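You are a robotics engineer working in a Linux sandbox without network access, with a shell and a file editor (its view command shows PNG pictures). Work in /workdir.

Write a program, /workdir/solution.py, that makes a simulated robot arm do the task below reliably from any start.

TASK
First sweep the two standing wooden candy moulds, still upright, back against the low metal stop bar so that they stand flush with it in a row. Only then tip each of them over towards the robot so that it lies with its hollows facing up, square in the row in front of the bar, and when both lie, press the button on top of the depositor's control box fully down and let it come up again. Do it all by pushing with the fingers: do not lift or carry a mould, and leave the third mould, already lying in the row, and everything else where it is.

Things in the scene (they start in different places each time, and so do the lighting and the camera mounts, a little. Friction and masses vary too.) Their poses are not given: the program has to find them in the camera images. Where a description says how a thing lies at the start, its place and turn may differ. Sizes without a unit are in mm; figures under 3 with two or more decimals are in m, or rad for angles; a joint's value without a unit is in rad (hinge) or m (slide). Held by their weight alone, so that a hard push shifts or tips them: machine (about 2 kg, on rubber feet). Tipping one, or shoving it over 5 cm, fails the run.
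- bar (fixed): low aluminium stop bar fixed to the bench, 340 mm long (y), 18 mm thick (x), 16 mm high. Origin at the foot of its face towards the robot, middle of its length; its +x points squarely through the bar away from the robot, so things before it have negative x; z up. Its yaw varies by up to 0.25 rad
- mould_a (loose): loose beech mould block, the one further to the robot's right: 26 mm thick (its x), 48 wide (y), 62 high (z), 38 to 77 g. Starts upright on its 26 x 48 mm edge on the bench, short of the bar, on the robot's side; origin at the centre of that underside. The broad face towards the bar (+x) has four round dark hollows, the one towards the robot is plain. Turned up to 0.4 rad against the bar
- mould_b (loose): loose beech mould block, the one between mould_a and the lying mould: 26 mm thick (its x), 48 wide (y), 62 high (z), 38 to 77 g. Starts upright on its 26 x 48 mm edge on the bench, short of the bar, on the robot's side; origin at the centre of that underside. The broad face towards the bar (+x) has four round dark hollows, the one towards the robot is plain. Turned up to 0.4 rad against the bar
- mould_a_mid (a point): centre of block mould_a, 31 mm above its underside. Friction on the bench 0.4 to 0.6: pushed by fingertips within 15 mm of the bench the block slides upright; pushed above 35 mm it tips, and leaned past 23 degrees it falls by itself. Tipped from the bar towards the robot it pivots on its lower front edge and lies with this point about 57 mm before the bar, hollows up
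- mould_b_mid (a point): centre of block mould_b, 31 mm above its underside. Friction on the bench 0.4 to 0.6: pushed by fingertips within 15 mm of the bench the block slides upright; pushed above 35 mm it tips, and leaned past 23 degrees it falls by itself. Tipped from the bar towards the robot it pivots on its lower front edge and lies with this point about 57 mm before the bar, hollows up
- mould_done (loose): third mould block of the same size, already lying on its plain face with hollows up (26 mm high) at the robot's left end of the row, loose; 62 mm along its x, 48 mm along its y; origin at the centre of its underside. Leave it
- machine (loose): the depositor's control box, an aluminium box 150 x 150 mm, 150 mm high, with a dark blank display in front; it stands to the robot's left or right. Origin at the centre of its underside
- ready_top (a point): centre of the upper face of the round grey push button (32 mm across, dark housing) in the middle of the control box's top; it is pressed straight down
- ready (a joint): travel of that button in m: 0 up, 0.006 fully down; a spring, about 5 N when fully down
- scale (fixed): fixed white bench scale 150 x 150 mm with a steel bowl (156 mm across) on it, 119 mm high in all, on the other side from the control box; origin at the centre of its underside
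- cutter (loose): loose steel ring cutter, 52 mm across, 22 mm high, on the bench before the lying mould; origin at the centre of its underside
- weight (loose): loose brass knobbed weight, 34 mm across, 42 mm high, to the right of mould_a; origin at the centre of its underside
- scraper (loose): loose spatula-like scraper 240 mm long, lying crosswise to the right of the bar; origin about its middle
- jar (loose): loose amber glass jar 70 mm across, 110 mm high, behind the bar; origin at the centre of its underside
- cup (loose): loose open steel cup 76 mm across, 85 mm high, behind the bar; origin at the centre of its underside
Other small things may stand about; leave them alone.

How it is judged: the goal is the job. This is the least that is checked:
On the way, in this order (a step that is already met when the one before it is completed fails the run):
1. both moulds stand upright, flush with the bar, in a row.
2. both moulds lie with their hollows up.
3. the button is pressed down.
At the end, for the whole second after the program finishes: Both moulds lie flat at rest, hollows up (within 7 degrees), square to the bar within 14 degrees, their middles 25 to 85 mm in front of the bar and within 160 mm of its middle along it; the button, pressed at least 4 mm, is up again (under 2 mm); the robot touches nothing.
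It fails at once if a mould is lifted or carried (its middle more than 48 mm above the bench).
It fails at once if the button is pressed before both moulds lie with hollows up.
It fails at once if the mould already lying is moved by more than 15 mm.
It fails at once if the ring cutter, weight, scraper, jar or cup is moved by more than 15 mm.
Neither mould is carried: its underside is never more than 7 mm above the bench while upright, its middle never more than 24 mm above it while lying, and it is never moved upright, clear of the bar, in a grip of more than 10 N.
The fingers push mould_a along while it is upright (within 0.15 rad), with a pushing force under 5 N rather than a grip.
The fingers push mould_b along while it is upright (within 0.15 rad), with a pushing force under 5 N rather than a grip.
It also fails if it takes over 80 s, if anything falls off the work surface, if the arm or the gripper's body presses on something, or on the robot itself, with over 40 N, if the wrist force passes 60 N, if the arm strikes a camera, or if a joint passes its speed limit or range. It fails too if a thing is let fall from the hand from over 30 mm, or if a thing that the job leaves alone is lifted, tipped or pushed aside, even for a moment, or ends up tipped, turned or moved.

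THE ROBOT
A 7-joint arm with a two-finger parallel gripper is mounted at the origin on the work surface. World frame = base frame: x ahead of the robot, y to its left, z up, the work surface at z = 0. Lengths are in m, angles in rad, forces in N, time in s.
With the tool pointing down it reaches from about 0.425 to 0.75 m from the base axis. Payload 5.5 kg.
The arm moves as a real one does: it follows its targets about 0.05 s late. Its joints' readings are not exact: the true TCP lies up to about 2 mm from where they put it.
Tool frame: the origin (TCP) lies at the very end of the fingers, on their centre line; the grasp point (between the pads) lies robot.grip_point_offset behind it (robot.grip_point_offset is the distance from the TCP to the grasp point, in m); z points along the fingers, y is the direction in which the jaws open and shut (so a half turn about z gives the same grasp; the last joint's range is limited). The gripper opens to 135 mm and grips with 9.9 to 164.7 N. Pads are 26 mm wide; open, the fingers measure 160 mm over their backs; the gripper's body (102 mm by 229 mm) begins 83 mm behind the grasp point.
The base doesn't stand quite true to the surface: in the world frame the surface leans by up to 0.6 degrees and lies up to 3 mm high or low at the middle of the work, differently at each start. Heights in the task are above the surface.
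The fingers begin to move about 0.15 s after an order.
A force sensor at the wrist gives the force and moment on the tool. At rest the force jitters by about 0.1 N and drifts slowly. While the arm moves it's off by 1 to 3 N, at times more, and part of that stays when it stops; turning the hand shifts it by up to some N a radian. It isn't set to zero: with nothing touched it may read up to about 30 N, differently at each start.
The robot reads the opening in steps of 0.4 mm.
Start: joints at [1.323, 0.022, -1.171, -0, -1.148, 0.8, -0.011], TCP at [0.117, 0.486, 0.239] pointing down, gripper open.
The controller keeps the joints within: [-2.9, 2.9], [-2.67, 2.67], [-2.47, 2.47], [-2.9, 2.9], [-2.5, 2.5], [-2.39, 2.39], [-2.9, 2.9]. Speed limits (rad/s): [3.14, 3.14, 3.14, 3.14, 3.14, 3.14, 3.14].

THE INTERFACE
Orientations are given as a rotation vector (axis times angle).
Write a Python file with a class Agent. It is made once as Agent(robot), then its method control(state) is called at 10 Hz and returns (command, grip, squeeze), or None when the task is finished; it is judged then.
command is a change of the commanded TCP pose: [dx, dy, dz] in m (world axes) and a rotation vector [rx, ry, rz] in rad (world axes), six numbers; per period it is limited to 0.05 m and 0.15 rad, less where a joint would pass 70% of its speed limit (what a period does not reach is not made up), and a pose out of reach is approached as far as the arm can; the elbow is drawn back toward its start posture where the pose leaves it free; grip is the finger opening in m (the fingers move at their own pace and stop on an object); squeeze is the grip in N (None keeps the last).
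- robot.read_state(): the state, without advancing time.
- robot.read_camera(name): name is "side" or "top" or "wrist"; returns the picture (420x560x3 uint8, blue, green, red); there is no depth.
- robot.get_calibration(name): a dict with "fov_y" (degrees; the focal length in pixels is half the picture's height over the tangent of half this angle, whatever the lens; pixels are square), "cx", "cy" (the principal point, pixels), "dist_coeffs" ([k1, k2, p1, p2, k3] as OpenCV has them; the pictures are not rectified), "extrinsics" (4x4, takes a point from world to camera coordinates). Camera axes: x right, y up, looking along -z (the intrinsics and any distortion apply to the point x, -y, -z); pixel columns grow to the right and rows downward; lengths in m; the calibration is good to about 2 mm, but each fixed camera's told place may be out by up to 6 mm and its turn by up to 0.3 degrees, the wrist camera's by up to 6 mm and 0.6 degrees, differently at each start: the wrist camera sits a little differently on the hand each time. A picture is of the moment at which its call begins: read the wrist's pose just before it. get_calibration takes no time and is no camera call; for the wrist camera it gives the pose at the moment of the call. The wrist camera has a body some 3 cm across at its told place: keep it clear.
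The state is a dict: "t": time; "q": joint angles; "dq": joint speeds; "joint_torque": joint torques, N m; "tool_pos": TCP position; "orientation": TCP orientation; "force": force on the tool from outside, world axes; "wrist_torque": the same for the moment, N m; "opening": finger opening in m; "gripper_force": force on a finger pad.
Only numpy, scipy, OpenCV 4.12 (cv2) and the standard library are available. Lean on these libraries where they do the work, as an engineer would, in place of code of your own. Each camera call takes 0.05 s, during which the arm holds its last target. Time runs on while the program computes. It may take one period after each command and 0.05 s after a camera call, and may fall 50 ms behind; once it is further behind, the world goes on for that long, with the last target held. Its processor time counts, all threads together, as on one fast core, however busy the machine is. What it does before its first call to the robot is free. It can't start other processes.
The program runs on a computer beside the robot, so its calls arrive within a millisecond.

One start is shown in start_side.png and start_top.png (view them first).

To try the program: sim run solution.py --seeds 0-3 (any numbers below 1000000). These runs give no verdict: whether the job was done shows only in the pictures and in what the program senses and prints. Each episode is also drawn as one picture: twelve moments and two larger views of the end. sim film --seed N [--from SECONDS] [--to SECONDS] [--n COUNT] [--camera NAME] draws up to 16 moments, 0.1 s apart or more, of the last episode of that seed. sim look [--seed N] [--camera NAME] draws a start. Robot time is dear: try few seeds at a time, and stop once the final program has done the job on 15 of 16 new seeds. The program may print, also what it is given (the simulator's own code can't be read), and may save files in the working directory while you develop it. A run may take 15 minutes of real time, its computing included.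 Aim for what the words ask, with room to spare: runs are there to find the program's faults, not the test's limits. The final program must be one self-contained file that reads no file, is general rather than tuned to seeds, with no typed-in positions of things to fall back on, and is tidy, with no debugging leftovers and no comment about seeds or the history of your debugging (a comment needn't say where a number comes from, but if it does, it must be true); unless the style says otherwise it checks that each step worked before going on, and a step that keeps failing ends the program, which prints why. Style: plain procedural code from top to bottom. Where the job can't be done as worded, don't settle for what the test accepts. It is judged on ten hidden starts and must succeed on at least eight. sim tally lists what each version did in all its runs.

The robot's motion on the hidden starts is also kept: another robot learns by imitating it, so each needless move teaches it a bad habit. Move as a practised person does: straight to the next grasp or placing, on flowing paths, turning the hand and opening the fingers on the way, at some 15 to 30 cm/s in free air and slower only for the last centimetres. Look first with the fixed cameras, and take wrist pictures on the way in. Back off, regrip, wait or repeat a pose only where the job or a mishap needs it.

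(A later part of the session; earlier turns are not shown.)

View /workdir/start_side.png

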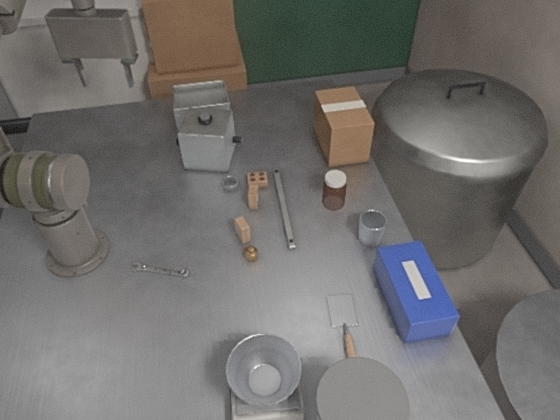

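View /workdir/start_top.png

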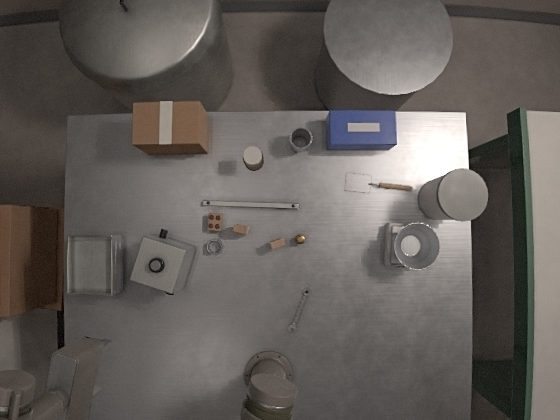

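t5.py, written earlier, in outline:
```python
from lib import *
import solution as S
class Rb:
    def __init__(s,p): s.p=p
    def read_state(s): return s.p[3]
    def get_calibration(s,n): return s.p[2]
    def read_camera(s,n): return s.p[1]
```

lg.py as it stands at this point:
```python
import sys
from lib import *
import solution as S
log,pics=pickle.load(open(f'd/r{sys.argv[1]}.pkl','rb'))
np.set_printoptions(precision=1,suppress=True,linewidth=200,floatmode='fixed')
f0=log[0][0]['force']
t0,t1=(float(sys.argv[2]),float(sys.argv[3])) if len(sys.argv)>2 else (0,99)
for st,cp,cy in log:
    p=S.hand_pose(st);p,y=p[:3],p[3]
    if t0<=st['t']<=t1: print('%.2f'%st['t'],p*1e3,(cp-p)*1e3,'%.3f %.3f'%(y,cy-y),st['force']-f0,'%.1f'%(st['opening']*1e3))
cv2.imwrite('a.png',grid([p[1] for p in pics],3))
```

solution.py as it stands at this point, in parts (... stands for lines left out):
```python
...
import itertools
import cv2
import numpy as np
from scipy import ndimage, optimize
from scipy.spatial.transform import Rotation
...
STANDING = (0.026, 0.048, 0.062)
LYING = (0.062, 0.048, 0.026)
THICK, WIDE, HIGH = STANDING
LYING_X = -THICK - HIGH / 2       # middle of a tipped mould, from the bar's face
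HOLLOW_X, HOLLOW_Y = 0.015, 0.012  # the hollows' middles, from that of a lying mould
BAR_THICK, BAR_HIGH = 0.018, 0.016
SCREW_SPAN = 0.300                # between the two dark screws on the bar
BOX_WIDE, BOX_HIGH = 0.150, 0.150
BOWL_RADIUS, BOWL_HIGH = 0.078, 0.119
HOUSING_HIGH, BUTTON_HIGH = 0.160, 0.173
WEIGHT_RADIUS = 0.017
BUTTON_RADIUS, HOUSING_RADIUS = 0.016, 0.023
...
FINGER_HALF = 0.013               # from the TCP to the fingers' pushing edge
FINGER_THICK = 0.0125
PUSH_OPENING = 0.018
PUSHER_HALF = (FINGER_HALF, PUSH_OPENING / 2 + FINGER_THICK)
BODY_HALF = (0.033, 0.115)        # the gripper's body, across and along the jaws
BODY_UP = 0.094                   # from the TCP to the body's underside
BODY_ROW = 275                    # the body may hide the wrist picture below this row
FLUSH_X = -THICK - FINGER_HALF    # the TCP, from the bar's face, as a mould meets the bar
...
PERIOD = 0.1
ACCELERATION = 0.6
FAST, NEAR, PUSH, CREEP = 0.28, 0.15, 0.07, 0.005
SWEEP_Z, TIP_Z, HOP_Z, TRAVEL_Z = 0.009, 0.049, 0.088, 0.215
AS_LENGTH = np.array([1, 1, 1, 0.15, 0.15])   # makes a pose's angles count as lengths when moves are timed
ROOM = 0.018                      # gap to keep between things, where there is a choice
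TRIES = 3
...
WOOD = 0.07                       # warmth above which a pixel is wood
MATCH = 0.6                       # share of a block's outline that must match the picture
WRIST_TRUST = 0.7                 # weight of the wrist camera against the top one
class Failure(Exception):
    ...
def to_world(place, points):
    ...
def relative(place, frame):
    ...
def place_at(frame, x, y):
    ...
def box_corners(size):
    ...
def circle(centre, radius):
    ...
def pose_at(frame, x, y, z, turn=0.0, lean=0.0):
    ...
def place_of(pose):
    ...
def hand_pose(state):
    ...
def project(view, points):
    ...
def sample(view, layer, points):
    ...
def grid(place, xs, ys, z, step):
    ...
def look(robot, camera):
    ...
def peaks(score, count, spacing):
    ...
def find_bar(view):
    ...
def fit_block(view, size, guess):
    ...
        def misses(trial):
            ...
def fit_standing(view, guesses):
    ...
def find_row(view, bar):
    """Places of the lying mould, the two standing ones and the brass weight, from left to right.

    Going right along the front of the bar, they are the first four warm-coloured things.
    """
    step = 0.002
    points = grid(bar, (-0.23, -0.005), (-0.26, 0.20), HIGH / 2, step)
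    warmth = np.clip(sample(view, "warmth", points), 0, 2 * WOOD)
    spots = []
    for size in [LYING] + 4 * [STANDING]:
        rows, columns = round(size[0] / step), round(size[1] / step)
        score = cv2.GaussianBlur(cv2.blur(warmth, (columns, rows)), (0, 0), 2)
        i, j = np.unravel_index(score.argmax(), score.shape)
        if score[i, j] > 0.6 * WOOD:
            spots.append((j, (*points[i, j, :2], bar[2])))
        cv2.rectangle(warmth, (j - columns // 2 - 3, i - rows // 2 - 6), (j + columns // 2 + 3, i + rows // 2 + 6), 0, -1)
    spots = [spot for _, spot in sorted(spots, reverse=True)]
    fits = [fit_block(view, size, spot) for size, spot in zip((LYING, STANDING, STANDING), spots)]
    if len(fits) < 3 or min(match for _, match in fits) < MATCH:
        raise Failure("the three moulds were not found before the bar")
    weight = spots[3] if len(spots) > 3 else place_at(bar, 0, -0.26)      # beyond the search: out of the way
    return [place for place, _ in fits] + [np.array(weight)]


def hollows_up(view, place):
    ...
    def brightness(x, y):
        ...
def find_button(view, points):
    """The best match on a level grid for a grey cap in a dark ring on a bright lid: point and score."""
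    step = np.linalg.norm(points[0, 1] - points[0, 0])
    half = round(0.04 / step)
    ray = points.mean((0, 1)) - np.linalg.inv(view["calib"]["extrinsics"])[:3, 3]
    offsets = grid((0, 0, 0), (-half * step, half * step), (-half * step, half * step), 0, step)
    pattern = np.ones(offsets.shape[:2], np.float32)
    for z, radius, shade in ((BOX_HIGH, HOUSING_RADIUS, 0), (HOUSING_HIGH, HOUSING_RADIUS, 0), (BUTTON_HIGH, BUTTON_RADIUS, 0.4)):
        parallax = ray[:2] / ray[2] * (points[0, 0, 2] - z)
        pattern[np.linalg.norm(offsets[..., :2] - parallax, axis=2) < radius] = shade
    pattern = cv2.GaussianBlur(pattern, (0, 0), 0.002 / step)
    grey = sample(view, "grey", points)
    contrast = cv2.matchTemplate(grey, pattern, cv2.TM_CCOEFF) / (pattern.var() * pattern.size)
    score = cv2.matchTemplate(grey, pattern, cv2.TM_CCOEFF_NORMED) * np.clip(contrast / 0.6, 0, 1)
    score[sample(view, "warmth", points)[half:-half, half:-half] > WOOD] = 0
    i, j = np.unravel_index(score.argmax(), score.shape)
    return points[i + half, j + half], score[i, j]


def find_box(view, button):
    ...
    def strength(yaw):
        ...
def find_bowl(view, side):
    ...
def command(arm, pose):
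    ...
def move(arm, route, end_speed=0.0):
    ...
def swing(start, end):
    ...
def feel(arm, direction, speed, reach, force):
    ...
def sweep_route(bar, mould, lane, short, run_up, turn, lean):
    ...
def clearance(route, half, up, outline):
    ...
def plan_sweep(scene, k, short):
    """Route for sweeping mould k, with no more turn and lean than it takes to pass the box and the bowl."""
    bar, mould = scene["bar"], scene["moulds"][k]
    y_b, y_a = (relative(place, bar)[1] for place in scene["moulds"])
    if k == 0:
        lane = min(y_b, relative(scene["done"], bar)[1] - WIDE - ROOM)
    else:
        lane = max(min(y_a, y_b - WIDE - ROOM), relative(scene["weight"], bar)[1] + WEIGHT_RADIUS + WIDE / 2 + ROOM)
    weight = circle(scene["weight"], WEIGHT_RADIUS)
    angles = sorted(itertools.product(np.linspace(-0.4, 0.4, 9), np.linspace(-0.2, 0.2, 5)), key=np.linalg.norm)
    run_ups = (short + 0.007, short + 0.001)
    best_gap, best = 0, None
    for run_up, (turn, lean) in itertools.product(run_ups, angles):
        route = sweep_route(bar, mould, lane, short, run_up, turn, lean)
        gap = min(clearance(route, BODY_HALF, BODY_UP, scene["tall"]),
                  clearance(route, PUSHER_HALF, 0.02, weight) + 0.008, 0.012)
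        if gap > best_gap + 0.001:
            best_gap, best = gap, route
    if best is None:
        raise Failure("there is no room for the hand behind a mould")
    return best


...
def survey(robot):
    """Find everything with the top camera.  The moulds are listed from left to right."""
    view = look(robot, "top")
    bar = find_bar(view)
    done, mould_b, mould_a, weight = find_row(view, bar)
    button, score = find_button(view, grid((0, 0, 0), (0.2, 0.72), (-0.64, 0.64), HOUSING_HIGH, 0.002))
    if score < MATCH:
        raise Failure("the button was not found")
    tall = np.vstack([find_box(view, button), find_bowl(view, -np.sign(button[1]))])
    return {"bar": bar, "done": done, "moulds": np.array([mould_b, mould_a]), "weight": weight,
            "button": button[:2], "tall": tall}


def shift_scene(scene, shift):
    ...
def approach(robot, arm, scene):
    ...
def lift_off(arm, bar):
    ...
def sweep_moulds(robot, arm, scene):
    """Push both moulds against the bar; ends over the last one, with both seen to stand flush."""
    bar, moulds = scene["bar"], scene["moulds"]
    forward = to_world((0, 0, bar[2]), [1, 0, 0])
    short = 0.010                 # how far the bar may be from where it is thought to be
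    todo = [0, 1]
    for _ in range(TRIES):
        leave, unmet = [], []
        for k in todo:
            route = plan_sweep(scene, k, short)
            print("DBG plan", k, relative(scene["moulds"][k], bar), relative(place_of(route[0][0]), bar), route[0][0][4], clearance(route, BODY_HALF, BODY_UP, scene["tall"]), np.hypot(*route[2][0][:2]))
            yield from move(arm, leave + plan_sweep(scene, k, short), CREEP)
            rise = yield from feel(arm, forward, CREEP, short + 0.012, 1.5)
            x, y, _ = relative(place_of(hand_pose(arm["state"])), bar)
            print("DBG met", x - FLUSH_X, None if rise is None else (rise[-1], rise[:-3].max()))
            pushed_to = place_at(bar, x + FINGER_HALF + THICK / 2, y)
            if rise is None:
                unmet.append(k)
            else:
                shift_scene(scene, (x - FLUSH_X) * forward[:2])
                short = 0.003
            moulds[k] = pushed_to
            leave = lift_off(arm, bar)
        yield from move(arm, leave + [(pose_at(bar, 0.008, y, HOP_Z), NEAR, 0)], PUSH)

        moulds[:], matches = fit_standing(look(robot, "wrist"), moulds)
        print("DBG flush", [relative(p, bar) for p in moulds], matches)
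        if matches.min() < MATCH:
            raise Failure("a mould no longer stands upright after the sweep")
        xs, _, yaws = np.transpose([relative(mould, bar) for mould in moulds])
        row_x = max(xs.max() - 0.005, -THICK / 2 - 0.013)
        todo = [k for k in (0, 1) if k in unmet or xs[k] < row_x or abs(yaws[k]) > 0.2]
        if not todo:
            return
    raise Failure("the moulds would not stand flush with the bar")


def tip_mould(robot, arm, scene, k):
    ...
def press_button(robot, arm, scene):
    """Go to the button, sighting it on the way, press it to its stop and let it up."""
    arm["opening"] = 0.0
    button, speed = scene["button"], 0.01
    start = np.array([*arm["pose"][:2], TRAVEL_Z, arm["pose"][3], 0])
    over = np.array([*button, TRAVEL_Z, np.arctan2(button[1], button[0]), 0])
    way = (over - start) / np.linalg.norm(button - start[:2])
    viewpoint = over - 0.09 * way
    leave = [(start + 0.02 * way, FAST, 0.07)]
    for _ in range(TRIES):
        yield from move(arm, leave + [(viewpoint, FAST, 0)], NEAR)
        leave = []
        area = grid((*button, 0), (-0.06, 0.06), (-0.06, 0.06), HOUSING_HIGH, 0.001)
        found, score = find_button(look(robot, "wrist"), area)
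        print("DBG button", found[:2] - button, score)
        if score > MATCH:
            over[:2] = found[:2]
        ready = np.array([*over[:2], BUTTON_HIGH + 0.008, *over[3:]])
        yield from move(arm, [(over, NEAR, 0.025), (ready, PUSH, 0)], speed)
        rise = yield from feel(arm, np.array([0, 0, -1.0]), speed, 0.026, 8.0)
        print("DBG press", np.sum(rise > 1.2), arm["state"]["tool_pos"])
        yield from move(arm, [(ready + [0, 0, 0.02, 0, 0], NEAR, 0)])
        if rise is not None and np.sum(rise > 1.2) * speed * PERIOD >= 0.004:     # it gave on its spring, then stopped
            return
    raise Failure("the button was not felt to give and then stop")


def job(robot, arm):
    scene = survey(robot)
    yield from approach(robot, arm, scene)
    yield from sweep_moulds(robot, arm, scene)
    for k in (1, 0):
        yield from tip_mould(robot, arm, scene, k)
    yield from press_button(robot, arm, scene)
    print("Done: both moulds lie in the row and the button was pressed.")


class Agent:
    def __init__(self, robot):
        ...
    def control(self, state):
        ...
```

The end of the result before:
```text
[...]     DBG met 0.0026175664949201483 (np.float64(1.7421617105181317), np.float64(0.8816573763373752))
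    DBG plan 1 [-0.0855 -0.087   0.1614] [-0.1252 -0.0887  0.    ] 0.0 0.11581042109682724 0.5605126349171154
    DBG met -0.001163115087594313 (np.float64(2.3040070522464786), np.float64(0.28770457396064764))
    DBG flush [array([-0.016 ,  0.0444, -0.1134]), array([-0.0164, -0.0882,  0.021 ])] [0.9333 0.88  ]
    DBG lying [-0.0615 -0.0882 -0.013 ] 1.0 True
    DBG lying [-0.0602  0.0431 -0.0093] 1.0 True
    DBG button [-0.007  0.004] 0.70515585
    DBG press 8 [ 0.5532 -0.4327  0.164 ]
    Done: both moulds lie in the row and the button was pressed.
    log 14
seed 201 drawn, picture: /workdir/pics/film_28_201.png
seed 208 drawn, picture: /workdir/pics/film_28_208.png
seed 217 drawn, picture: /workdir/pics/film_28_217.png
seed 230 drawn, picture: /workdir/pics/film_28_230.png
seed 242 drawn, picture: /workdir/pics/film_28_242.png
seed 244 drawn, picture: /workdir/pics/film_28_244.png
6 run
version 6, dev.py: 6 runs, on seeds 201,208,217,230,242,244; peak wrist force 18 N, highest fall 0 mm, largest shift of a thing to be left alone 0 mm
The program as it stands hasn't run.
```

```bash
cd /workdir; cat > t8.py <<'E'
import sys
from t5 import *
for k in range(int(sys.argv[1]),int(sys.argv[2])):
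    log,pics=load(k);F=np.array([l[0]['force'] for l in log]);Pp=np.array([l[0]['tool_pos'] for l in log]);T=np.array([l[0]['t'] for l in log]);Q=np.array([l[0]['q'] for l in log])
    from scipy.ndimage import median_filter
    d=np.linalg.norm(F-median_filter(F,(31,1),mode='nearest'),axis=1)
    print(k,'zmin %.1f'%(Pp[:,2].min()*1e3),'qmargin %.2f'%(np.array([2.9,2.67,2.47,2.9,2.5,2.39,2.9])-np.abs(Q)).min(),' '.join('%.1fs:%.1fN@z%d'%(T[i],d[i],Pp[i,2]*1e3) for i in range(1,len(d)-1) if d[i]>2.8 and d[i]>=d[max(i-3,0):i+4].max()))
E
python3 t8.py 9 15; python3 lg.py 13 | awk '$1>11 && $1<17' | cut -c1-34 | paste - - - ; sim film --seed 217 --from 12.6 --to 14.1 --n 16 --camera wrist
```

View /workdir/pics/film_28_244.png

```text
9 zmin 9.2 qmargin 0.73 22.2s:8.9N@z165
10 zmin 9.1 qmargin 0.55 11.5s:3.5N@z9 22.7s:19.4N@z160
11 zmin 8.5 qmargin 0.84 7.4s:4.0N@z9 12.7s:4.1N@z9 22.7s:18.0N@z171
12 zmin 9.4 qmargin 0.98 8.5s:3.5N@z9 22.7s:9.0N@z169
13 zmin 9.3 qmargin 0.95 22.1s:12.9N@z166
14 zmin 9.2 qmargin 1.05 24.2s:13.7N@z163
11.05 [627.8 -43.9   9.5] [ 2.7 -0	11.15 [633.0 -43.5   9.5] [ 1.0 -0	11.25 [634.6 -43.3   9.5] [-0.1 -0
11.35 [634.9 -43.3   9.5] [ 0.1 -0	11.45 [635.2 -43.3   9.5] [ 0.2 -0	11.55 [635.6 -43.2   9.5] [ 0.4 -0
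11.65 [636.5 -43.2   9.6] [ 0.0 -0	11.75 [636.9 -43.4   9.6] [ 0.1 -0	11.85 [636.9 -43.6   9.5] [ 0.6  0
11.95 [636.9 -43.6   9.5] [-2.2 -0	12.05 [635.1 -43.5  11.5] [-4.5 -0	12.15 [630.9 -43.2  15.4] [-1.6 -1
12.25 [630.1 -43.1  20.4] [-1.3 -1	12.35 [627.6 -42.9  29.0] [ 0.5 -1	12.45 [626.7 -42.8  45.7] [ 0.6 -1
12.55 [627.1 -42.9  62.5] [-0.5 -1	12.65 [627.4 -43.2  73.6] [-0.0 -1	12.75 [630.1 -43.6  84.2] [ 1.6 -0
12.85 [635.0 -44.0  91.7] [ 4.4  0	12.95 [642.9 -44.6  93.3] [ 5.3  2	13.05 [653.5 -45.4  93.5] [ 7.3  3
13.15 [666.8 -45.2  93.5] [ 7.7  4	13.25 [678.4 -44.5  93.3] [ 5.4  4	13.40 [686.5 -42.4  92.2] [ 4.4  4
13.50 [692.9 -39.1  90.4] [ 2.0  3	13.60 [695.4 -36.5  87.1] [ 1.0  1	13.70 [695.6 -35.4  83.9] [ 0.8  0
13.80 [696.7 -35.2  75.3] [ -0.3  	13.90 [696.5 -35.1  63.6] [-0.2  0	14.00 [694.9 -35.0  54.8] [-0.9 -0
14.10 [691.5 -34.8  47.1] [-2.7 -0	14.20 [685.8 -34.5  46.6] [-3.5 -1	14.30 [679.0 -34.1  48.2] [-3.3 -2
14.40 [672.3 -34.4  49.2] [-3.4 -2	14.50 [665.5 -35.7  49.5] [-3.2 -2	14.60 [659.7 -36.9  49.9] [-2.0 -1
14.70 [657.3 -37.7  52.0] [-0.6 -0	14.80 [657.9 -38.0  54.4] [0.4 0.0	14.90 [660.3 -38.2  65.5] [0.8 0.4
15.00 [664.2 -38.4  79.7] [-0.7  0	15.15 [665.7 -38.5  86.2] [-0.1  2	15.25 [666.6 -36.3  89.7] [ 1.7  4
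15.35 [667.7 -30.0  90.6] [ 3.2  5	15.45 [671.7 -20.6  90.1] [ 3.4  6	15.55 [677.6  -6.9  89.6] [ 3.4  7
15.65 [683.2   7.3  89.0] [ 2.2  4	15.75 [687.0  17.1  88.2] [ 1.3  2	15.85 [689.4  23.4  85.4] [ 1.1  1
15.95 [690.1  26.9  81.3] [ 1.2 -0	16.05 [691.7  27.7  74.6] [-0.3 -0	16.15 [691.8  27.7  64.4] [-0.5 -0
16.25 [690.3  27.7  55.5] [-1.1 -0	16.35 [686.7  27.5  47.4] [-2.7 -1	16.45 [681.0  27.4  46.5] [-3.4 -1
16.55 [674.1  27.1  48.1] [-3.2 -1	16.65 [667.3  26.9  49.1] [-3.2 -2	16.75 [660.5  26.7  49.5] [-3.1 -2
16.85 [654.7  26.4  49.8] [-1.9 -2	16.95 [652.2  25.6  52.0] [-0.5 -1	
picture: /workdir/pics/part_1_217.png
```

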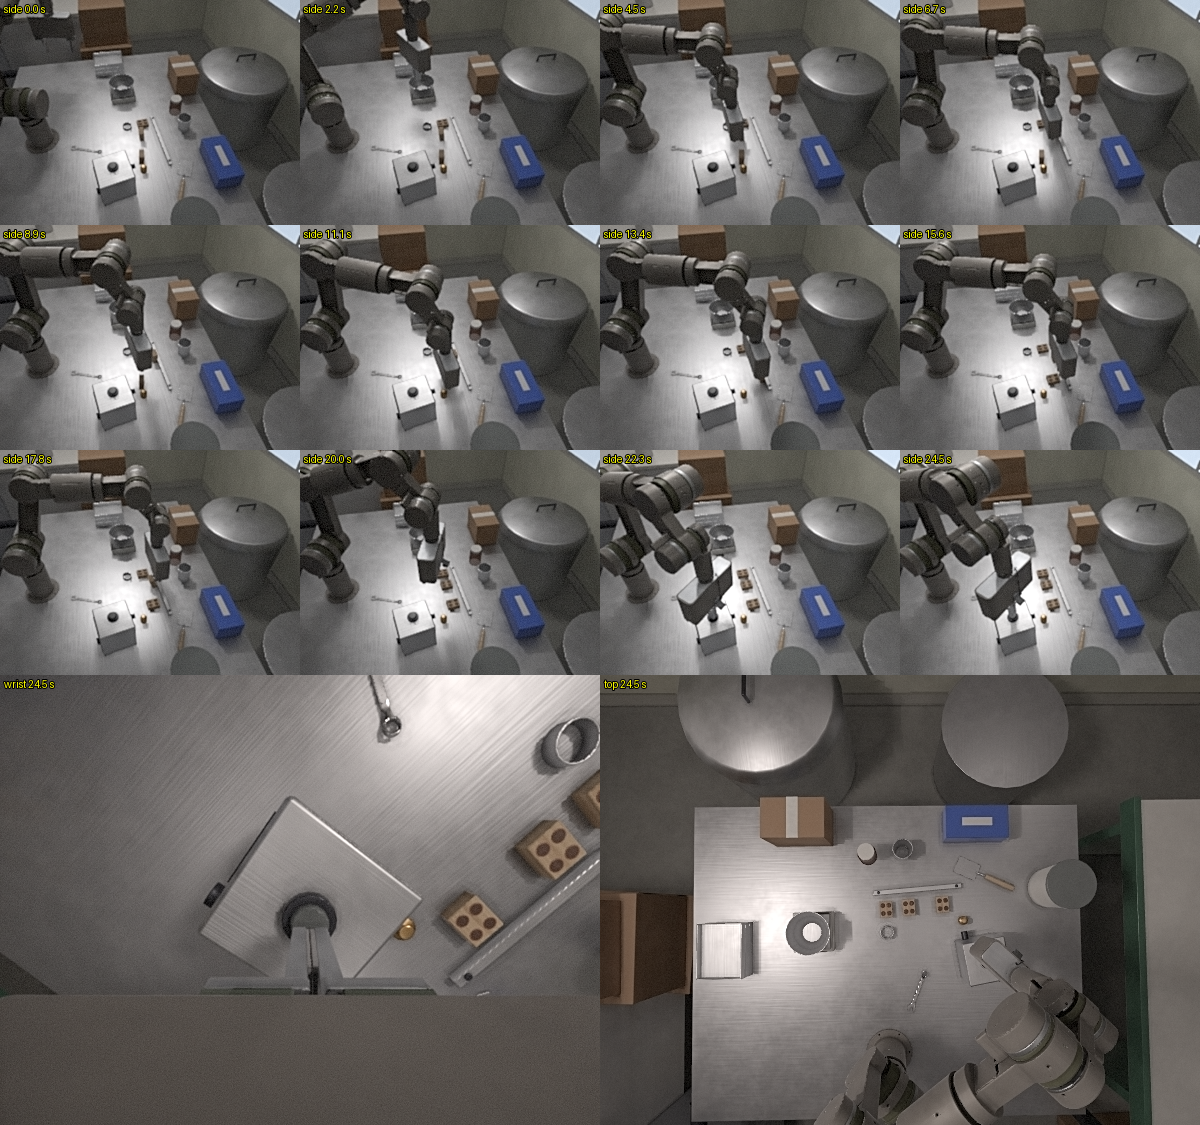

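```bash
cd /workdir; cp solution.py solution_dbg.py; python3 - <<'E'
s=open('solution.py').read()
def rep(a,b):
    global s
    assert s.count(a)>=1,a
    s=s.replace(a,b)
s=''.join(l for l in s.splitlines(True) if 'DBG' not in l)
rep("            route = plan_sweep(scene, k, short)\n","")
rep("BUTTON_HIGH + 0.008","BUTTON_HIGH + 0.010");rep("speed, 0.026, 8.0","speed, 0.030, 8.0")
rep('''    for z, radius, shade in ((BOX_HIGH, HOUSING_RADIUS, 0), (HOUSING_HIGH, HOUSING_RADIUS, 0), (BUTTON_HIGH, BUTTON_RADIUS, 0.4)):
''','''    discs = (BOX_HIGH, HOUSING_RADIUS, 0), (HOUSING_HIGH, HOUSING_RADIUS, 0), (BUTTON_HIGH, BUTTON_RADIUS, 0.4)
    for z, radius, shade in discs:
''')
rep('''        cv2.rectangle(warmth, (j - columns // 2 - 3, i - rows // 2 - 6), (j + columns // 2 + 3, i + rows // 2 + 6), 0, -1)
''','''        across, down = columns // 2 + 3, rows // 2 + 6
        cv2.rectangle(warmth, (j - across, i - down), (j + across, i + down), 0, -1)
''')
rep('''    """Route for sweeping mould k, with no more turn and lean than it takes to pass the box and the bowl."""''',
'''    """Route for sweeping mould k in a lane clear of its neighbours.

    The hand turns and leans no more than it must for its body to pass the box and the bowl.
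    """''')
rep("def job(robot, arm):\n",'def job(robot, arm):\n    """The whole task, step by step."""\n')
rep('''The moulds are listed from left to right."""''','''

    moulds: the standing ones, from left to right.  tall: outlines of the box and the bowl.
    """''')
rep("top camera.  \n","top camera.\n")
open('solution.py','w').write(s)
E
cat solution.py; awk 'length>120' solution.py
```

```text
"""Sweep two standing moulds to the stop bar, tip them over, press the button.

The hand points down with its jaws along the bar, so the edges of the two
fingers make a small flat pusher.  The top camera finds the things, the wrist
camera refines and checks them on the way, and the wrist force tells when a
mould meets the bar and when the button is fully down.

A place is (x, y, yaw) on the bench; a pose of the hand is (x, y, z, yaw, lean),
where a positive lean tilts the gripper's body to the right.  Moves are generators
that yield one command per control period; job() strings them together.
"""
import itertools

import cv2
import numpy as np
from scipy import ndimage, optimize
from scipy.spatial.transform import Rotation

# The things (m)
STANDING = (0.026, 0.048, 0.062)
LYING = (0.062, 0.048, 0.026)
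THICK, WIDE, HIGH = STANDING
LYING_X = -THICK - HIGH / 2       # middle of a tipped mould, from the bar's face
HOLLOW_X, HOLLOW_Y = 0.015, 0.012  # the hollows' middles, from that of a lying mould
BAR_THICK, BAR_HIGH = 0.018, 0.016
SCREW_SPAN = 0.300                # between the two dark screws on the bar
BOX_WIDE, BOX_HIGH = 0.150, 0.150
BOWL_RADIUS, BOWL_HIGH = 0.078, 0.119
HOUSING_HIGH, BUTTON_HIGH = 0.160, 0.173
WEIGHT_RADIUS = 0.017
BUTTON_RADIUS, HOUSING_RADIUS = 0.016, 0.023

# The hand (m)
FINGER_HALF = 0.013               # from the TCP to the fingers' pushing edge
FINGER_THICK = 0.0125
PUSH_OPENING = 0.018
PUSHER_HALF = (FINGER_HALF, PUSH_OPENING / 2 + FINGER_THICK)
BODY_HALF = (0.033, 0.115)        # the gripper's body, across and along the jaws
BODY_UP = 0.094                   # from the TCP to the body's underside
BODY_ROW = 275                    # the body may hide the wrist picture below this row
FLUSH_X = -THICK - FINGER_HALF    # the TCP, from the bar's face, as a mould meets the bar

# The motion (m, s)
PERIOD = 0.1
ACCELERATION = 0.6
FAST, NEAR, PUSH, CREEP = 0.28, 0.15, 0.07, 0.005
SWEEP_Z, TIP_Z, HOP_Z, TRAVEL_Z = 0.009, 0.049, 0.088, 0.215
AS_LENGTH = np.array([1, 1, 1, 0.15, 0.15])   # makes a pose's angles count as lengths when moves are timed
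ROOM = 0.018                      # gap to keep between things, where there is a choice
TRIES = 3

# The pictures
WOOD = 0.07                       # warmth above which a pixel is wood
MATCH = 0.6                       # share of a block's outline that must match the picture
WRIST_TRUST = 0.7                 # weight of the wrist camera against the top one


class Failure(Exception):
    """A step did not work; the text says why."""


# ---------------------------------------------------------------- geometry

def to_world(place, points):
    """Points (..., 3) given in the frame of a place, in the world."""
    c, s = np.cos(place[2]), np.sin(place[2])
    turn = np.array([[c, s, 0], [-s, c, 0], [0, 0, 1]])
    return np.asarray(points, float) @ turn + [place[0], place[1], 0]


def relative(place, frame):
    """A place as seen from another."""
    c, s = np.cos(frame[2]), np.sin(frame[2])
    dx, dy, yaw = np.subtract(place, frame)
    return np.array([c * dx + s * dy, c * dy - s * dx, yaw])


def place_at(frame, x, y):
    """The place at (x, y) in a frame, square to it."""
    return np.array([*to_world(frame, [x, y, 0])[:2], frame[2]])


def box_corners(size):
    return np.array([[x, y, z] for x in (-.5, .5) for y in (-.5, .5) for z in (0, 1)]) * size


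def circle(centre, radius):
    angles = np.linspace(0, 2 * np.pi, 60)
    return centre[:2] + radius * np.c_[np.cos(angles), np.sin(angles)]


def pose_at(frame, x, y, z, turn=0.0, lean=0.0):
    """The hand's pose given in a frame, in the world."""
    return np.array([*to_world(frame, [x, y, z]), frame[2] + turn, lean])


def place_of(pose):
    return pose[[0, 1, 3]]


def hand_pose(state):
    """The hand's measured pose; at yaw 0 the jaws lie along y and the wrist camera is on the -x side."""
    jaws = Rotation.from_rotvec(state["orientation"]).apply([0, 1, 0])
    return np.array([*state["tool_pos"], np.arctan2(-jaws[0], jaws[1]), np.arcsin(jaws[2])])


# ------------------------------------------------------------------ vision

def project(view, points):
    """Pixels (..., 2) of world points (..., 3)."""
    calib = view["calib"]
    pose = np.asarray(calib["extrinsics"])
    local = points @ pose[:3, :3].T + pose[:3, 3]
    x, y = -local[..., 0] / local[..., 2], local[..., 1] / local[..., 2]
    k1, k2, p1, p2, k3 = calib["dist_coeffs"]
    r2 = x * x + y * y
    radial = 1 + r2 * (k1 + r2 * (k2 + r2 * k3))
    u = x * radial + 2 * p1 * x * y + p2 * (r2 + 2 * x * x)
    v = y * radial + 2 * p2 * x * y + p1 * (r2 + 2 * y * y)
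    focal = view["grey"].shape[0] / 2 / np.tan(np.radians(calib["fov_y"]) / 2)
    return np.stack([calib["cx"] + focal * u, calib["cy"] + focal * v], -1)


def sample(view, layer, points):
    """A layer of the view at a 2-D array of world points."""
    pixels = project(view, points).astype(np.float32)
    return cv2.remap(view[layer], pixels, None, cv2.INTER_LINEAR, borderMode=cv2.BORDER_REPLICATE)


def grid(place, xs, ys, z, step):
    """World points of a level grid laid out in the frame of a place."""
    x, y = np.meshgrid(np.arange(xs[0], xs[1] + step / 2, step),
                       np.arange(ys[0], ys[1] + step / 2, step), indexing="ij")
    return to_world(place, np.dstack([x, y, np.full_like(x, z)]))


def look(robot, camera):
    """Take a picture and split it into the layers that the searches use.

    grey: log brightness.  warmth: red against blue, zero on the bench.
    edge: signed distance in pixels from the outline of the wood.
    seen: 0 where the hand is in the way, else 1.
    """
    state = robot.read_state()
    calib = robot.get_calibration(camera)
    picture = robot.read_camera(camera).astype(np.float32) + 4
    blue, _, red = cv2.split(cv2.GaussianBlur(picture, (0, 0), 1.0))
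    warmth = (red - blue) / cv2.GaussianBlur(red + blue, (0, 0), 1.5)     # colour is less sharp than brightness
    warmth -= np.median(warmth[120:BODY_ROW:4, 100:-100:4])
    wood = np.uint8(warmth > WOOD)
    edge = (cv2.distanceTransform(1 - wood, cv2.DIST_L2, 5)
            - cv2.distanceTransform(wood, cv2.DIST_L2, 5) + wood - 0.5)
    view = {"calib": calib, "grey": np.log(cv2.cvtColor(picture, cv2.COLOR_BGR2GRAY)),
            "warmth": warmth, "edge": cv2.GaussianBlur(edge, (0, 0), 0.8), "seen": np.ones_like(edge)}
    if camera == "wrist":
        pose = hand_pose(state)
        fingers = box_corners((2 * FINGER_HALF + 0.012, state["opening"] + 2 * FINGER_THICK + 0.012, 0.08))
        outline = project(view, to_world(place_of(pose), fingers + [0, 0, pose[2] - 0.003]))
        cv2.fillConvexPoly(view["seen"], cv2.convexHull(np.int32(outline)), 0)
        view["seen"][BODY_ROW:] = 0
    return view


def peaks(score, count, spacing):
    """Indices of the highest local maxima, best first."""
    found = np.argwhere(score == ndimage.maximum_filter(score, spacing))
    return found[np.argsort(-score[tuple(found.T)])[:count]]


def find_bar(view):
    """The bar's place: two dark screws the right span apart, with a straight edge on either side."""
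    points = grid((0, 0, 0), (0.40, 0.85), (-0.42, 0.42), BAR_HIGH, 0.002)
    grey = cv2.GaussianBlur(sample(view, "grey", points), (0, 0), 1.0)
    dark = np.minimum(*(cv2.morphologyEx(grey, cv2.MORPH_BLACKHAT, np.ones(shape)) for shape in ((1, 11), (11, 1))))
    dark[cv2.blur(sample(view, "warmth", points), (9, 9)) > WOOD] = 0
    spots = []
    for i, j in peaks(dark[2:-2, 2:-2], 50, 7) + 2:
        patch = np.s_[i - 2:i + 3, j - 2:j + 3]
        weight = np.maximum(dark[patch] - dark[i, j] / 2, 0).ravel()
        spots.append((np.average(points[patch].reshape(-1, 3), 0, weight), dark[i, j]))
    best, bar = 0, None
    for left, left_dark in spots:
        for right, right_dark in spots:
            dx, dy, _ = left - right
            yaw = np.arctan2(-dx, dy)
            if abs(np.hypot(dx, dy) - SCREW_SPAN) > 0.010 or abs(yaw) > 0.35:
                continue
            middle = (*(left + right)[:2] / 2, yaw)
            strip = np.median(sample(view, "grey", grid(middle, (-0.014, 0.014), (-0.13, 0.13), BAR_HIGH, 0.002)), 1)
            score = min(left_dark, right_dark) * min(np.ptp(strip[:6]), np.ptp(strip[-6:]))
            if score > best:
                best, bar = score, place_at(middle, -BAR_THICK / 2, 0)
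    if best < 0.02:
        raise Failure("the stop bar was not found")
    return bar


def fit_block(view, size, guess):
    """Fit a block's outline to that of the wood: its place, and the share of the outline that matches."""
    corners = box_corners(size)
    place = np.array(guess, float)
    for tolerance in (4.0, 1.0):
        hull = corners[cv2.convexHull(np.float32(project(view, to_world(place, corners))), returnPoints=False)[:, 0]]
        outline = np.linspace(hull, np.roll(hull, -1, 0), 14)[2:-2].reshape(-1, 3)
        outline = outline[sample(view, "seen", to_world(place, outline)[None])[0] > 0.99]
        if len(outline) < 15:
            return place, 0.0

        def misses(trial):
            u, v = project(view, to_world(trial, outline)).T
            distance = ndimage.map_coordinates(view["edge"], [v, u], order=1, mode="nearest", output=float)
            return distance - np.clip(np.median(distance), -1.5, 0.5)   # colour bleeds a little past the outline

        fit = optimize.least_squares(misses, place, loss="cauchy", f_scale=tolerance,
                                     x_scale=[0.01, 0.01, 0.4], ftol=1e-3, max_nfev=15)
        place = fit.x
    return place, np.mean(np.abs(fit.fun) < 2.5)


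def fit_standing(view, guesses):
    """Places of standing moulds near these guesses, and how well each matches."""
    places, matches = zip(*(fit_block(view, STANDING, guess) for guess in guesses))
    return np.array(places), np.array(matches)


def find_row(view, bar):
    """Places of the lying mould, the two standing ones and the brass weight, from left to right.

    Going right along the front of the bar, they are the first four warm-coloured things.
    """
    step = 0.002
    points = grid(bar, (-0.23, -0.005), (-0.26, 0.20), HIGH / 2, step)
    warmth = np.clip(sample(view, "warmth", points), 0, 2 * WOOD)
    spots = []
    for size in [LYING] + 4 * [STANDING]:
        rows, columns = round(size[0] / step), round(size[1] / step)
        score = cv2.GaussianBlur(cv2.blur(warmth, (columns, rows)), (0, 0), 2)
        i, j = np.unravel_index(score.argmax(), score.shape)
        if score[i, j] > 0.6 * WOOD:
            spots.append((j, (*points[i, j, :2], bar[2])))
        across, down = columns // 2 + 3, rows // 2 + 6
        cv2.rectangle(warmth, (j - across, i - down), (j + across, i + down), 0, -1)
    spots = [spot for _, spot in sorted(spots, reverse=True)]
    fits = [fit_block(view, size, spot) for size, spot in zip((LYING, STANDING, STANDING), spots)]
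    if len(fits) < 3 or min(match for _, match in fits) < MATCH:
        raise Failure("the three moulds were not found before the bar")
    weight = spots[3] if len(spots) > 3 else place_at(bar, 0, -0.26)      # beyond the search: out of the way
    return [place for place, _ in fits] + [np.array(weight)]


def hollows_up(view, place):
    """Whether the top of a block lying at this place shows four dark hollows."""
    def brightness(x, y):
        patch = grid(place, (x - 0.003, x + 0.003), (y - 0.003, y + 0.003), THICK, 0.002)
        return np.median(sample(view, "grey", patch))

    hollows = [brightness(x * HOLLOW_X, y * HOLLOW_Y) for x in (-1, 1) for y in (-1, 1)]
    return max(hollows) < brightness(0, 0) - 0.3


def find_button(view, points):
    """The best match on a level grid for a grey cap in a dark ring on a bright lid: point and score."""
    step = np.linalg.norm(points[0, 1] - points[0, 0])
    half = round(0.04 / step)
    ray = points.mean((0, 1)) - np.linalg.inv(view["calib"]["extrinsics"])[:3, 3]
    offsets = grid((0, 0, 0), (-half * step, half * step), (-half * step, half * step), 0, step)
    pattern = np.ones(offsets.shape[:2], np.float32)
    discs = (BOX_HIGH, HOUSING_RADIUS, 0), (HOUSING_HIGH, HOUSING_RADIUS, 0), (BUTTON_HIGH, BUTTON_RADIUS, 0.4)
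    for z, radius, shade in discs:
        parallax = ray[:2] / ray[2] * (points[0, 0, 2] - z)
        pattern[np.linalg.norm(offsets[..., :2] - parallax, axis=2) < radius] = shade
    pattern = cv2.GaussianBlur(pattern, (0, 0), 0.002 / step)
    grey = sample(view, "grey", points)
    contrast = cv2.matchTemplate(grey, pattern, cv2.TM_CCOEFF) / (pattern.var() * pattern.size)
    score = cv2.matchTemplate(grey, pattern, cv2.TM_CCOEFF_NORMED) * np.clip(contrast / 0.6, 0, 1)
    score[sample(view, "warmth", points)[half:-half, half:-half] > WOOD] = 0
    i, j = np.unravel_index(score.argmax(), score.shape)
    return points[i + half, j + half], score[i, j]


def find_box(view, button):
    """Outline of the control box's lid: the square round the button whose sides lie on the strongest edges."""
    def strength(yaw):
        sides = [grid((*button[:2], yaw + k * np.pi / 2), (BOX_WIDE / 2 - 0.01, BOX_WIDE / 2 + 0.01),
                      (-0.066, 0.066), BOX_HIGH, 0.002) for k in range(4)]
        return sum(np.abs(np.median(np.diff(sample(view, "grey", side), axis=0), 1)).max() ** 0.5 for side in sides)

    yaw = max(np.arange(0, np.pi / 2, 0.04), key=strength)
    corners = to_world((*button[:2], yaw), box_corners((BOX_WIDE, BOX_WIDE, 0))[[0, 2, 6, 4]])
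    return np.linspace(corners, np.roll(corners, -1, 0), 16).reshape(-1, 3)[:, :2]


def find_bowl(view, side):
    """Outline of the rim of the scale's bowl, on the given side (+1 left, -1 right)."""
    step = 0.003
    points = grid((0, 0, 0), (0.2, 0.75), sorted([0.1 * side, 0.62 * side]), BOWL_HIGH, step)
    grey = cv2.GaussianBlur(sample(view, "grey", points), (0, 0), 0.7)
    slope = np.gradient(grey, axis=0) + 1j * np.gradient(grey, axis=1)
    edges = slope ** 2 / (np.abs(slope) ** 2 + 0.02 ** 2)        # squared: dark-to-bright counts as bright-to-dark
    half = round(BOWL_RADIUS / step) + 3
    i, j = np.mgrid[-half:half + 1, -half:half + 1]
    ring = np.exp(2j * np.arctan2(j, i) - ((np.hypot(i, j) * step - BOWL_RADIUS) / 0.004) ** 2)
    score = cv2.matchTemplate(np.float32(np.dstack([edges.real, edges.imag])),
                              np.float32(np.dstack([ring.real, ring.imag])), cv2.TM_CCORR)
    i, j = np.unravel_index(score.argmax(), score.shape)
    return circle(points[i + half, j + half], BOWL_RADIUS)


# ------------------------------------------------------------------ motion

def command(arm, pose):
    """Send the hand to a pose for one period."""
    step = pose - arm["pose"]
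    turn = Rotation.from_euler("ZX", pose[3:]) * Rotation.from_euler("ZX", arm["pose"][3:]).inv()
    arm.update(pose=pose, velocity=step * AS_LENGTH / PERIOD)
    yield np.r_[step[:3], turn.as_rotvec()], arm["opening"], None


def move(arm, route, end_speed=0.0):
    """Flow from the present motion along a route of (pose, speed up to it, corner rounding)."""
    route = [(pose * AS_LENGTH, speed, rounding) for pose, speed, rounding in route]
    start, start_speed = arm["pose"] * AS_LENGTH, np.linalg.norm(arm["velocity"])
    if start_speed > 0.03:
        lead = min(0.15, np.linalg.norm(route[0][0] - start) / start_speed / 3)
        route.insert(0, (start + arm["velocity"] * lead, start_speed, start_speed * lead))
    legs = np.diff([start] + [corner for corner, _, _ in route], axis=0)
    lengths = np.linalg.norm(legs, axis=1)
    heading = legs / np.maximum(lengths, 1e-9)[:, None]

    # Straight stretches joined by parabolic corners
    share = np.linspace(0, 1, 21)[1:, None]
    path, limit = [start], [start_speed]
    for i, (corner, speed, rounding) in enumerate(route):
        cut = 0 if i == len(route) - 1 else min(rounding, np.linalg.norm(corner - path[-1]), lengths[i + 1] / 2)
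        entry = corner - cut * heading[i]
        if np.linalg.norm(entry - path[-1]) > 1e-5:
            path.extend(path[-1] + share * (entry - path[-1]))
            limit.extend([speed] * len(share))
        if cut > 1e-5:
            path.extend(corner - (1 - share) ** 2 * cut * heading[i] + share ** 2 * cut * heading[i + 1])
            bend = np.linalg.norm(heading[i + 1] - heading[i]) + 1e-6
            limit.extend(np.minimum(speed + share[:, 0] * (route[i + 1][1] - speed),
                                    np.sqrt(ACCELERATION * cut / bend)))

    # Speeds within the acceleration limit, then one pose per period
    path, limit = np.array(path), np.array(limit)
    steps = np.linalg.norm(np.diff(path, axis=0), axis=1)
    limit[-1] = min(limit[-1], end_speed)
    for i in range(len(steps)):
        limit[i + 1] = min(limit[i + 1], np.sqrt(limit[i] ** 2 + 2 * ACCELERATION * steps[i]))
    for i in reversed(range(len(steps))):
        limit[i] = min(limit[i], np.sqrt(limit[i + 1] ** 2 + 2 * ACCELERATION * steps[i]))
    times = np.r_[0, np.cumsum(2 * steps / (limit[1:] + limit[:-1]))]
    for time in np.linspace(0, times[-1], int(np.ceil(times[-1] / PERIOD)) + 1)[1:]:
        yield from command(arm, np.array([np.interp(time, times, axis) for axis in path.T]) / AS_LENGTH)
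    arm["velocity"] = heading[-1] * limit[-1]


def swing(start, end):
    """Route between two poses, without them, that goes round the robot's base so as to stay in reach."""
    polar = [(np.hypot(x, y), np.arctan2(y, x), z, yaw) for x, y, z, yaw, _ in (start, end)]
    count = int(abs(polar[1][1] - polar[0][1]) / 0.3) + 2
    return [(np.array([r * np.cos(angle), r * np.sin(angle), z, yaw, 0]), FAST, 0.1)
            for r, angle, z, yaw in np.linspace(*polar, count)[1:-1]]


def feel(arm, direction, speed, reach, force):
    """Creep along a direction until the force against it has risen by so much.

    Returns the rise in each period, or None if the force was not met within reach.
    """
    first = len(arm["forces"]) - 4
    for _ in range(int(reach / (speed * PERIOD))):
        yield from command(arm, arm["pose"] + np.r_[direction, 0, 0] * speed * PERIOD)
        against = -np.array(arm["forces"][first:]) @ direction
        rise = against - np.median(against[:max(6, len(against) - 12)])
        if rise[-1] > force:
            return rise
    return None


# ---------------------------------------------------------------- planning

def sweep_route(bar, mould, lane, short, run_up, turn, lean):
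    """Route that comes down behind a mould and pushes it along a lane to just short of the bar.

    The hand comes down run_up behind the mould with the given turn and lean, and comes
    square to the bar as it pushes.
    """
    x, y, yaw = relative(mould, bar)
    askew = yaw - turn
    reach = FINGER_HALF + THICK / 2 * np.cos(askew) + WIDE / 2 * abs(np.sin(askew))
    touch_x, touch_y, _ = to_world((x, y, turn), [-reach, -0.01 * np.sin(askew), 0])
    square_x = FLUSH_X - short - 0.006
    touch_x = min(touch_x, square_x - 0.01)
    lane_x = min(touch_x + 0.04, square_x - 0.005)
    left = (square_x - lane_x) / (square_x - touch_x)     # share of the turn and lean that is left there
    lane_y = lane - (FINGER_HALF + THICK / 2) * np.sin(left * turn)
    dip = PUSHER_HALF[1] * abs(lean)                      # of the lower fingertip
    return [(pose_at(bar, touch_x - run_up, touch_y, HOP_Z + 0.01, turn, lean), FAST, 0.025),
            (pose_at(bar, touch_x - run_up, touch_y, SWEEP_Z + dip + 0.025, turn, lean), NEAR, 0.005),
            (pose_at(bar, touch_x - run_up, touch_y, SWEEP_Z + dip + 0.005, turn, lean), PUSH, 0.01),
            (pose_at(bar, touch_x, touch_y, SWEEP_Z + dip + 0.003, turn, lean), PUSH, 0.005),
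            (pose_at(bar, lane_x, lane_y, SWEEP_Z + left * dip, left * turn, left * lean), PUSH, 0.01),
            (pose_at(bar, square_x, lane, SWEEP_Z), PUSH, 0.003),
            (pose_at(bar, FLUSH_X - short, lane, SWEEP_Z), PUSH, 0)]


def clearance(route, half, up, outline):
    """Least gap along a route between an outline and a rectangle on the hand, so far up from the TCP."""
    poses = np.array([pose for pose, _, _ in route])
    poses = np.linspace(poses[:-1], poses[1:], 5).reshape(-1, 5)
    offsets = (outline - poses[:, None, :2]) @ [1, 1j] * np.exp(-1j * poses[:, 3:4]) + 1j * up * np.sin(poses[:, 4:])
    return np.maximum(np.abs(offsets.real) - half[0], np.abs(offsets.imag) - half[1]).min()


def plan_sweep(scene, k, short):
    """Route for sweeping mould k in a lane clear of its neighbours.

    The hand turns and leans no more than it must for its body to pass the box and the bowl.
    """
    bar, mould = scene["bar"], scene["moulds"][k]
    y_b, y_a = (relative(place, bar)[1] for place in scene["moulds"])
    if k == 0:
        lane = min(y_b, relative(scene["done"], bar)[1] - WIDE - ROOM)
    else:
        lane = max(min(y_a, y_b - WIDE - ROOM), relative(scene["weight"], bar)[1] + WEIGHT_RADIUS + WIDE / 2 + ROOM)
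    weight = circle(scene["weight"], WEIGHT_RADIUS)
    angles = sorted(itertools.product(np.linspace(-0.4, 0.4, 9), np.linspace(-0.2, 0.2, 5)), key=np.linalg.norm)
    run_ups = (short + 0.007, short + 0.001)
    best_gap, best = 0, None
    for run_up, (turn, lean) in itertools.product(run_ups, angles):
        route = sweep_route(bar, mould, lane, short, run_up, turn, lean)
        gap = min(clearance(route, BODY_HALF, BODY_UP, scene["tall"]),
                  clearance(route, PUSHER_HALF, 0.02, weight) + 0.008, 0.012)
        if gap > best_gap + 0.001:
            best_gap, best = gap, route
    if best is None:
        raise Failure("there is no room for the hand behind a mould")
    return best


# ----------------------------------------------------------------- the job

def survey(robot):
    """Find everything with the top camera.

    moulds: the standing ones, from left to right.  tall: outlines of the box and the bowl.
    """
    view = look(robot, "top")
    bar = find_bar(view)
    done, mould_b, mould_a, weight = find_row(view, bar)
    button, score = find_button(view, grid((0, 0, 0), (0.2, 0.72), (-0.64, 0.64), HOUSING_HIGH, 0.002))
    if score < MATCH:
        raise Failure("the button was not found")
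    tall = np.vstack([find_box(view, button), find_bowl(view, -np.sign(button[1]))])
    return {"bar": bar, "done": done, "moulds": np.array([mould_b, mould_a]), "weight": weight,
            "button": button[:2], "tall": tall}


def shift_scene(scene, shift):
    """Correct the places of all the things by the same (x, y)."""
    for name in ("bar", "done", "moulds", "weight", "button", "tall"):
        scene[name][..., :2] += shift


def approach(robot, arm, scene):
    """Swing over to the moulds and refine the scene with a wrist picture taken in passing."""
    bar, moulds = scene["bar"], scene["moulds"]
    (x_b, y_b, _), (x_a, _, _) = (relative(mould, bar) for mould in moulds)
    viewpoint = pose_at(bar, max(x_b - 0.05, x_a - 0.08), y_b + 0.11, TRAVEL_Z)
    arm["opening"] = PUSH_OPENING
    yield from move(arm, swing(arm["pose"], viewpoint) + [(viewpoint, FAST, 0)], NEAR)

    places, matches = fit_standing(look(robot, "wrist"), moulds)
    seen = matches > MATCH
    if not seen.any():
        raise Failure("the wrist camera does not see the moulds where the top camera did")
    shift = np.mean((places - moulds)[seen, :2], 0)
    moulds[seen] = places[seen] - [*shift, 0]
    shift_scene(scene, WRIST_TRUST * shift)


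def lift_off(arm, bar):
    """Route that takes the fingers off a swept mould and up past its top."""
    x, y, _ = relative(place_of(arm["pose"]), bar)
    return [(pose_at(bar, x - 0.008, y, SWEEP_Z + 0.004), NEAR, 0.004),
            (pose_at(bar, x - 0.012, y, HOP_Z), FAST, 0.02)]


def sweep_moulds(robot, arm, scene):
    """Push both moulds against the bar; ends over the last one, with both seen to stand flush."""
    bar, moulds = scene["bar"], scene["moulds"]
    forward = to_world((0, 0, bar[2]), [1, 0, 0])
    short = 0.010                 # how far the bar may be from where it is thought to be
    todo = [0, 1]
    for _ in range(TRIES):
        leave, unmet = [], []
        for k in todo:
            yield from move(arm, leave + plan_sweep(scene, k, short), CREEP)
            rise = yield from feel(arm, forward, CREEP, short + 0.012, 1.5)
            x, y, _ = relative(place_of(hand_pose(arm["state"])), bar)
            pushed_to = place_at(bar, x + FINGER_HALF + THICK / 2, y)
            if rise is None:
                unmet.append(k)
            else:
                shift_scene(scene, (x - FLUSH_X) * forward[:2])
                short = 0.003
            moulds[k] = pushed_to
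            leave = lift_off(arm, bar)
        yield from move(arm, leave + [(pose_at(bar, 0.008, y, HOP_Z), NEAR, 0)], PUSH)

        moulds[:], matches = fit_standing(look(robot, "wrist"), moulds)
        if matches.min() < MATCH:
            raise Failure("a mould no longer stands upright after the sweep")
        xs, _, yaws = np.transpose([relative(mould, bar) for mould in moulds])
        row_x = max(xs.max() - 0.005, -THICK / 2 - 0.013)
        todo = [k for k in (0, 1) if k in unmet or xs[k] < row_x or abs(yaws[k]) > 0.2]
        if not todo:
            return
    raise Failure("the moulds would not stand flush with the bar")


def tip_mould(robot, arm, scene, k):
    """Reach over mould k and draw its top towards the robot until it falls; see that it lies as it should."""
    bar = scene["bar"]
    behind = FINGER_HALF + 0.008
    for _ in range(TRIES):
        x, y, _ = relative(scene["moulds"][k], bar)
        yield from move(arm, [(pose_at(bar, behind, y, HOP_Z), FAST, 0.015),
                              (pose_at(bar, behind, y, TIP_Z + 0.002), NEAR, 0.008),
                              (pose_at(bar, min(x + THICK / 2, 0) - 0.02, y, TIP_Z), PUSH, 0.005),
                              (pose_at(bar, -0.012, y, HOP_Z - 0.008), NEAR, 0)], PUSH)
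        view = look(robot, "wrist")
        place, match = fit_block(view, LYING, place_at(bar, LYING_X, y))
        if match > MATCH and hollows_up(view, place):
            x, _, yaw = relative(place, bar)
            if abs(yaw) > 0.22 or not -0.082 < x < -0.028:
                raise Failure("a mould fell out of line with the row")
            return
        scene["moulds"][k], match = fit_block(view, STANDING, scene["moulds"][k])
        if match < MATCH:
            raise Failure("a tipped mould neither lies with its hollows up nor stands")
    raise Failure("a mould would not tip over")


def press_button(robot, arm, scene):
    """Go to the button, sighting it on the way, press it to its stop and let it up."""
    arm["opening"] = 0.0
    button, speed = scene["button"], 0.01
    start = np.array([*arm["pose"][:2], TRAVEL_Z, arm["pose"][3], 0])
    over = np.array([*button, TRAVEL_Z, np.arctan2(button[1], button[0]), 0])
    way = (over - start) / np.linalg.norm(button - start[:2])
    viewpoint = over - 0.09 * way
    leave = [(start + 0.02 * way, FAST, 0.07)]
    for _ in range(TRIES):
        yield from move(arm, leave + [(viewpoint, FAST, 0)], NEAR)
        leave = []
        area = grid((*button, 0), (-0.06, 0.06), (-0.06, 0.06), HOUSING_HIGH, 0.001)
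        found, score = find_button(look(robot, "wrist"), area)
        if score > MATCH:
            over[:2] = found[:2]
        ready = np.array([*over[:2], BUTTON_HIGH + 0.010, *over[3:]])
        yield from move(arm, [(over, NEAR, 0.025), (ready, PUSH, 0)], speed)
        rise = yield from feel(arm, np.array([0, 0, -1.0]), speed, 0.030, 8.0)
        yield from move(arm, [(ready + [0, 0, 0.02, 0, 0], NEAR, 0)])
        if rise is not None and np.sum(rise > 1.2) * speed * PERIOD >= 0.004:     # it gave on its spring, then stopped
            return
    raise Failure("the button was not felt to give and then stop")


def job(robot, arm):
    """The whole task, step by step."""
    scene = survey(robot)
    yield from approach(robot, arm, scene)
    yield from sweep_moulds(robot, arm, scene)
    for k in (1, 0):
        yield from tip_mould(robot, arm, scene, k)
    yield from press_button(robot, arm, scene)
    print("Done: both moulds lie in the row and the button was pressed.")


class Agent:
    def __init__(self, robot):
        state = robot.read_state()
        self.arm = {"state": state, "forces": [], "pose": hand_pose(state),
                    "velocity": np.zeros(5), "opening": state["opening"]}
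        self.steps = job(robot, self.arm)

    def control(self, state):
        self.arm["state"] = state
        self.arm["forces"].append(state["force"])
        try:
            return next(self.steps, None)
        except Failure as failure:
            print("Stopped:", failure)
            return None
```

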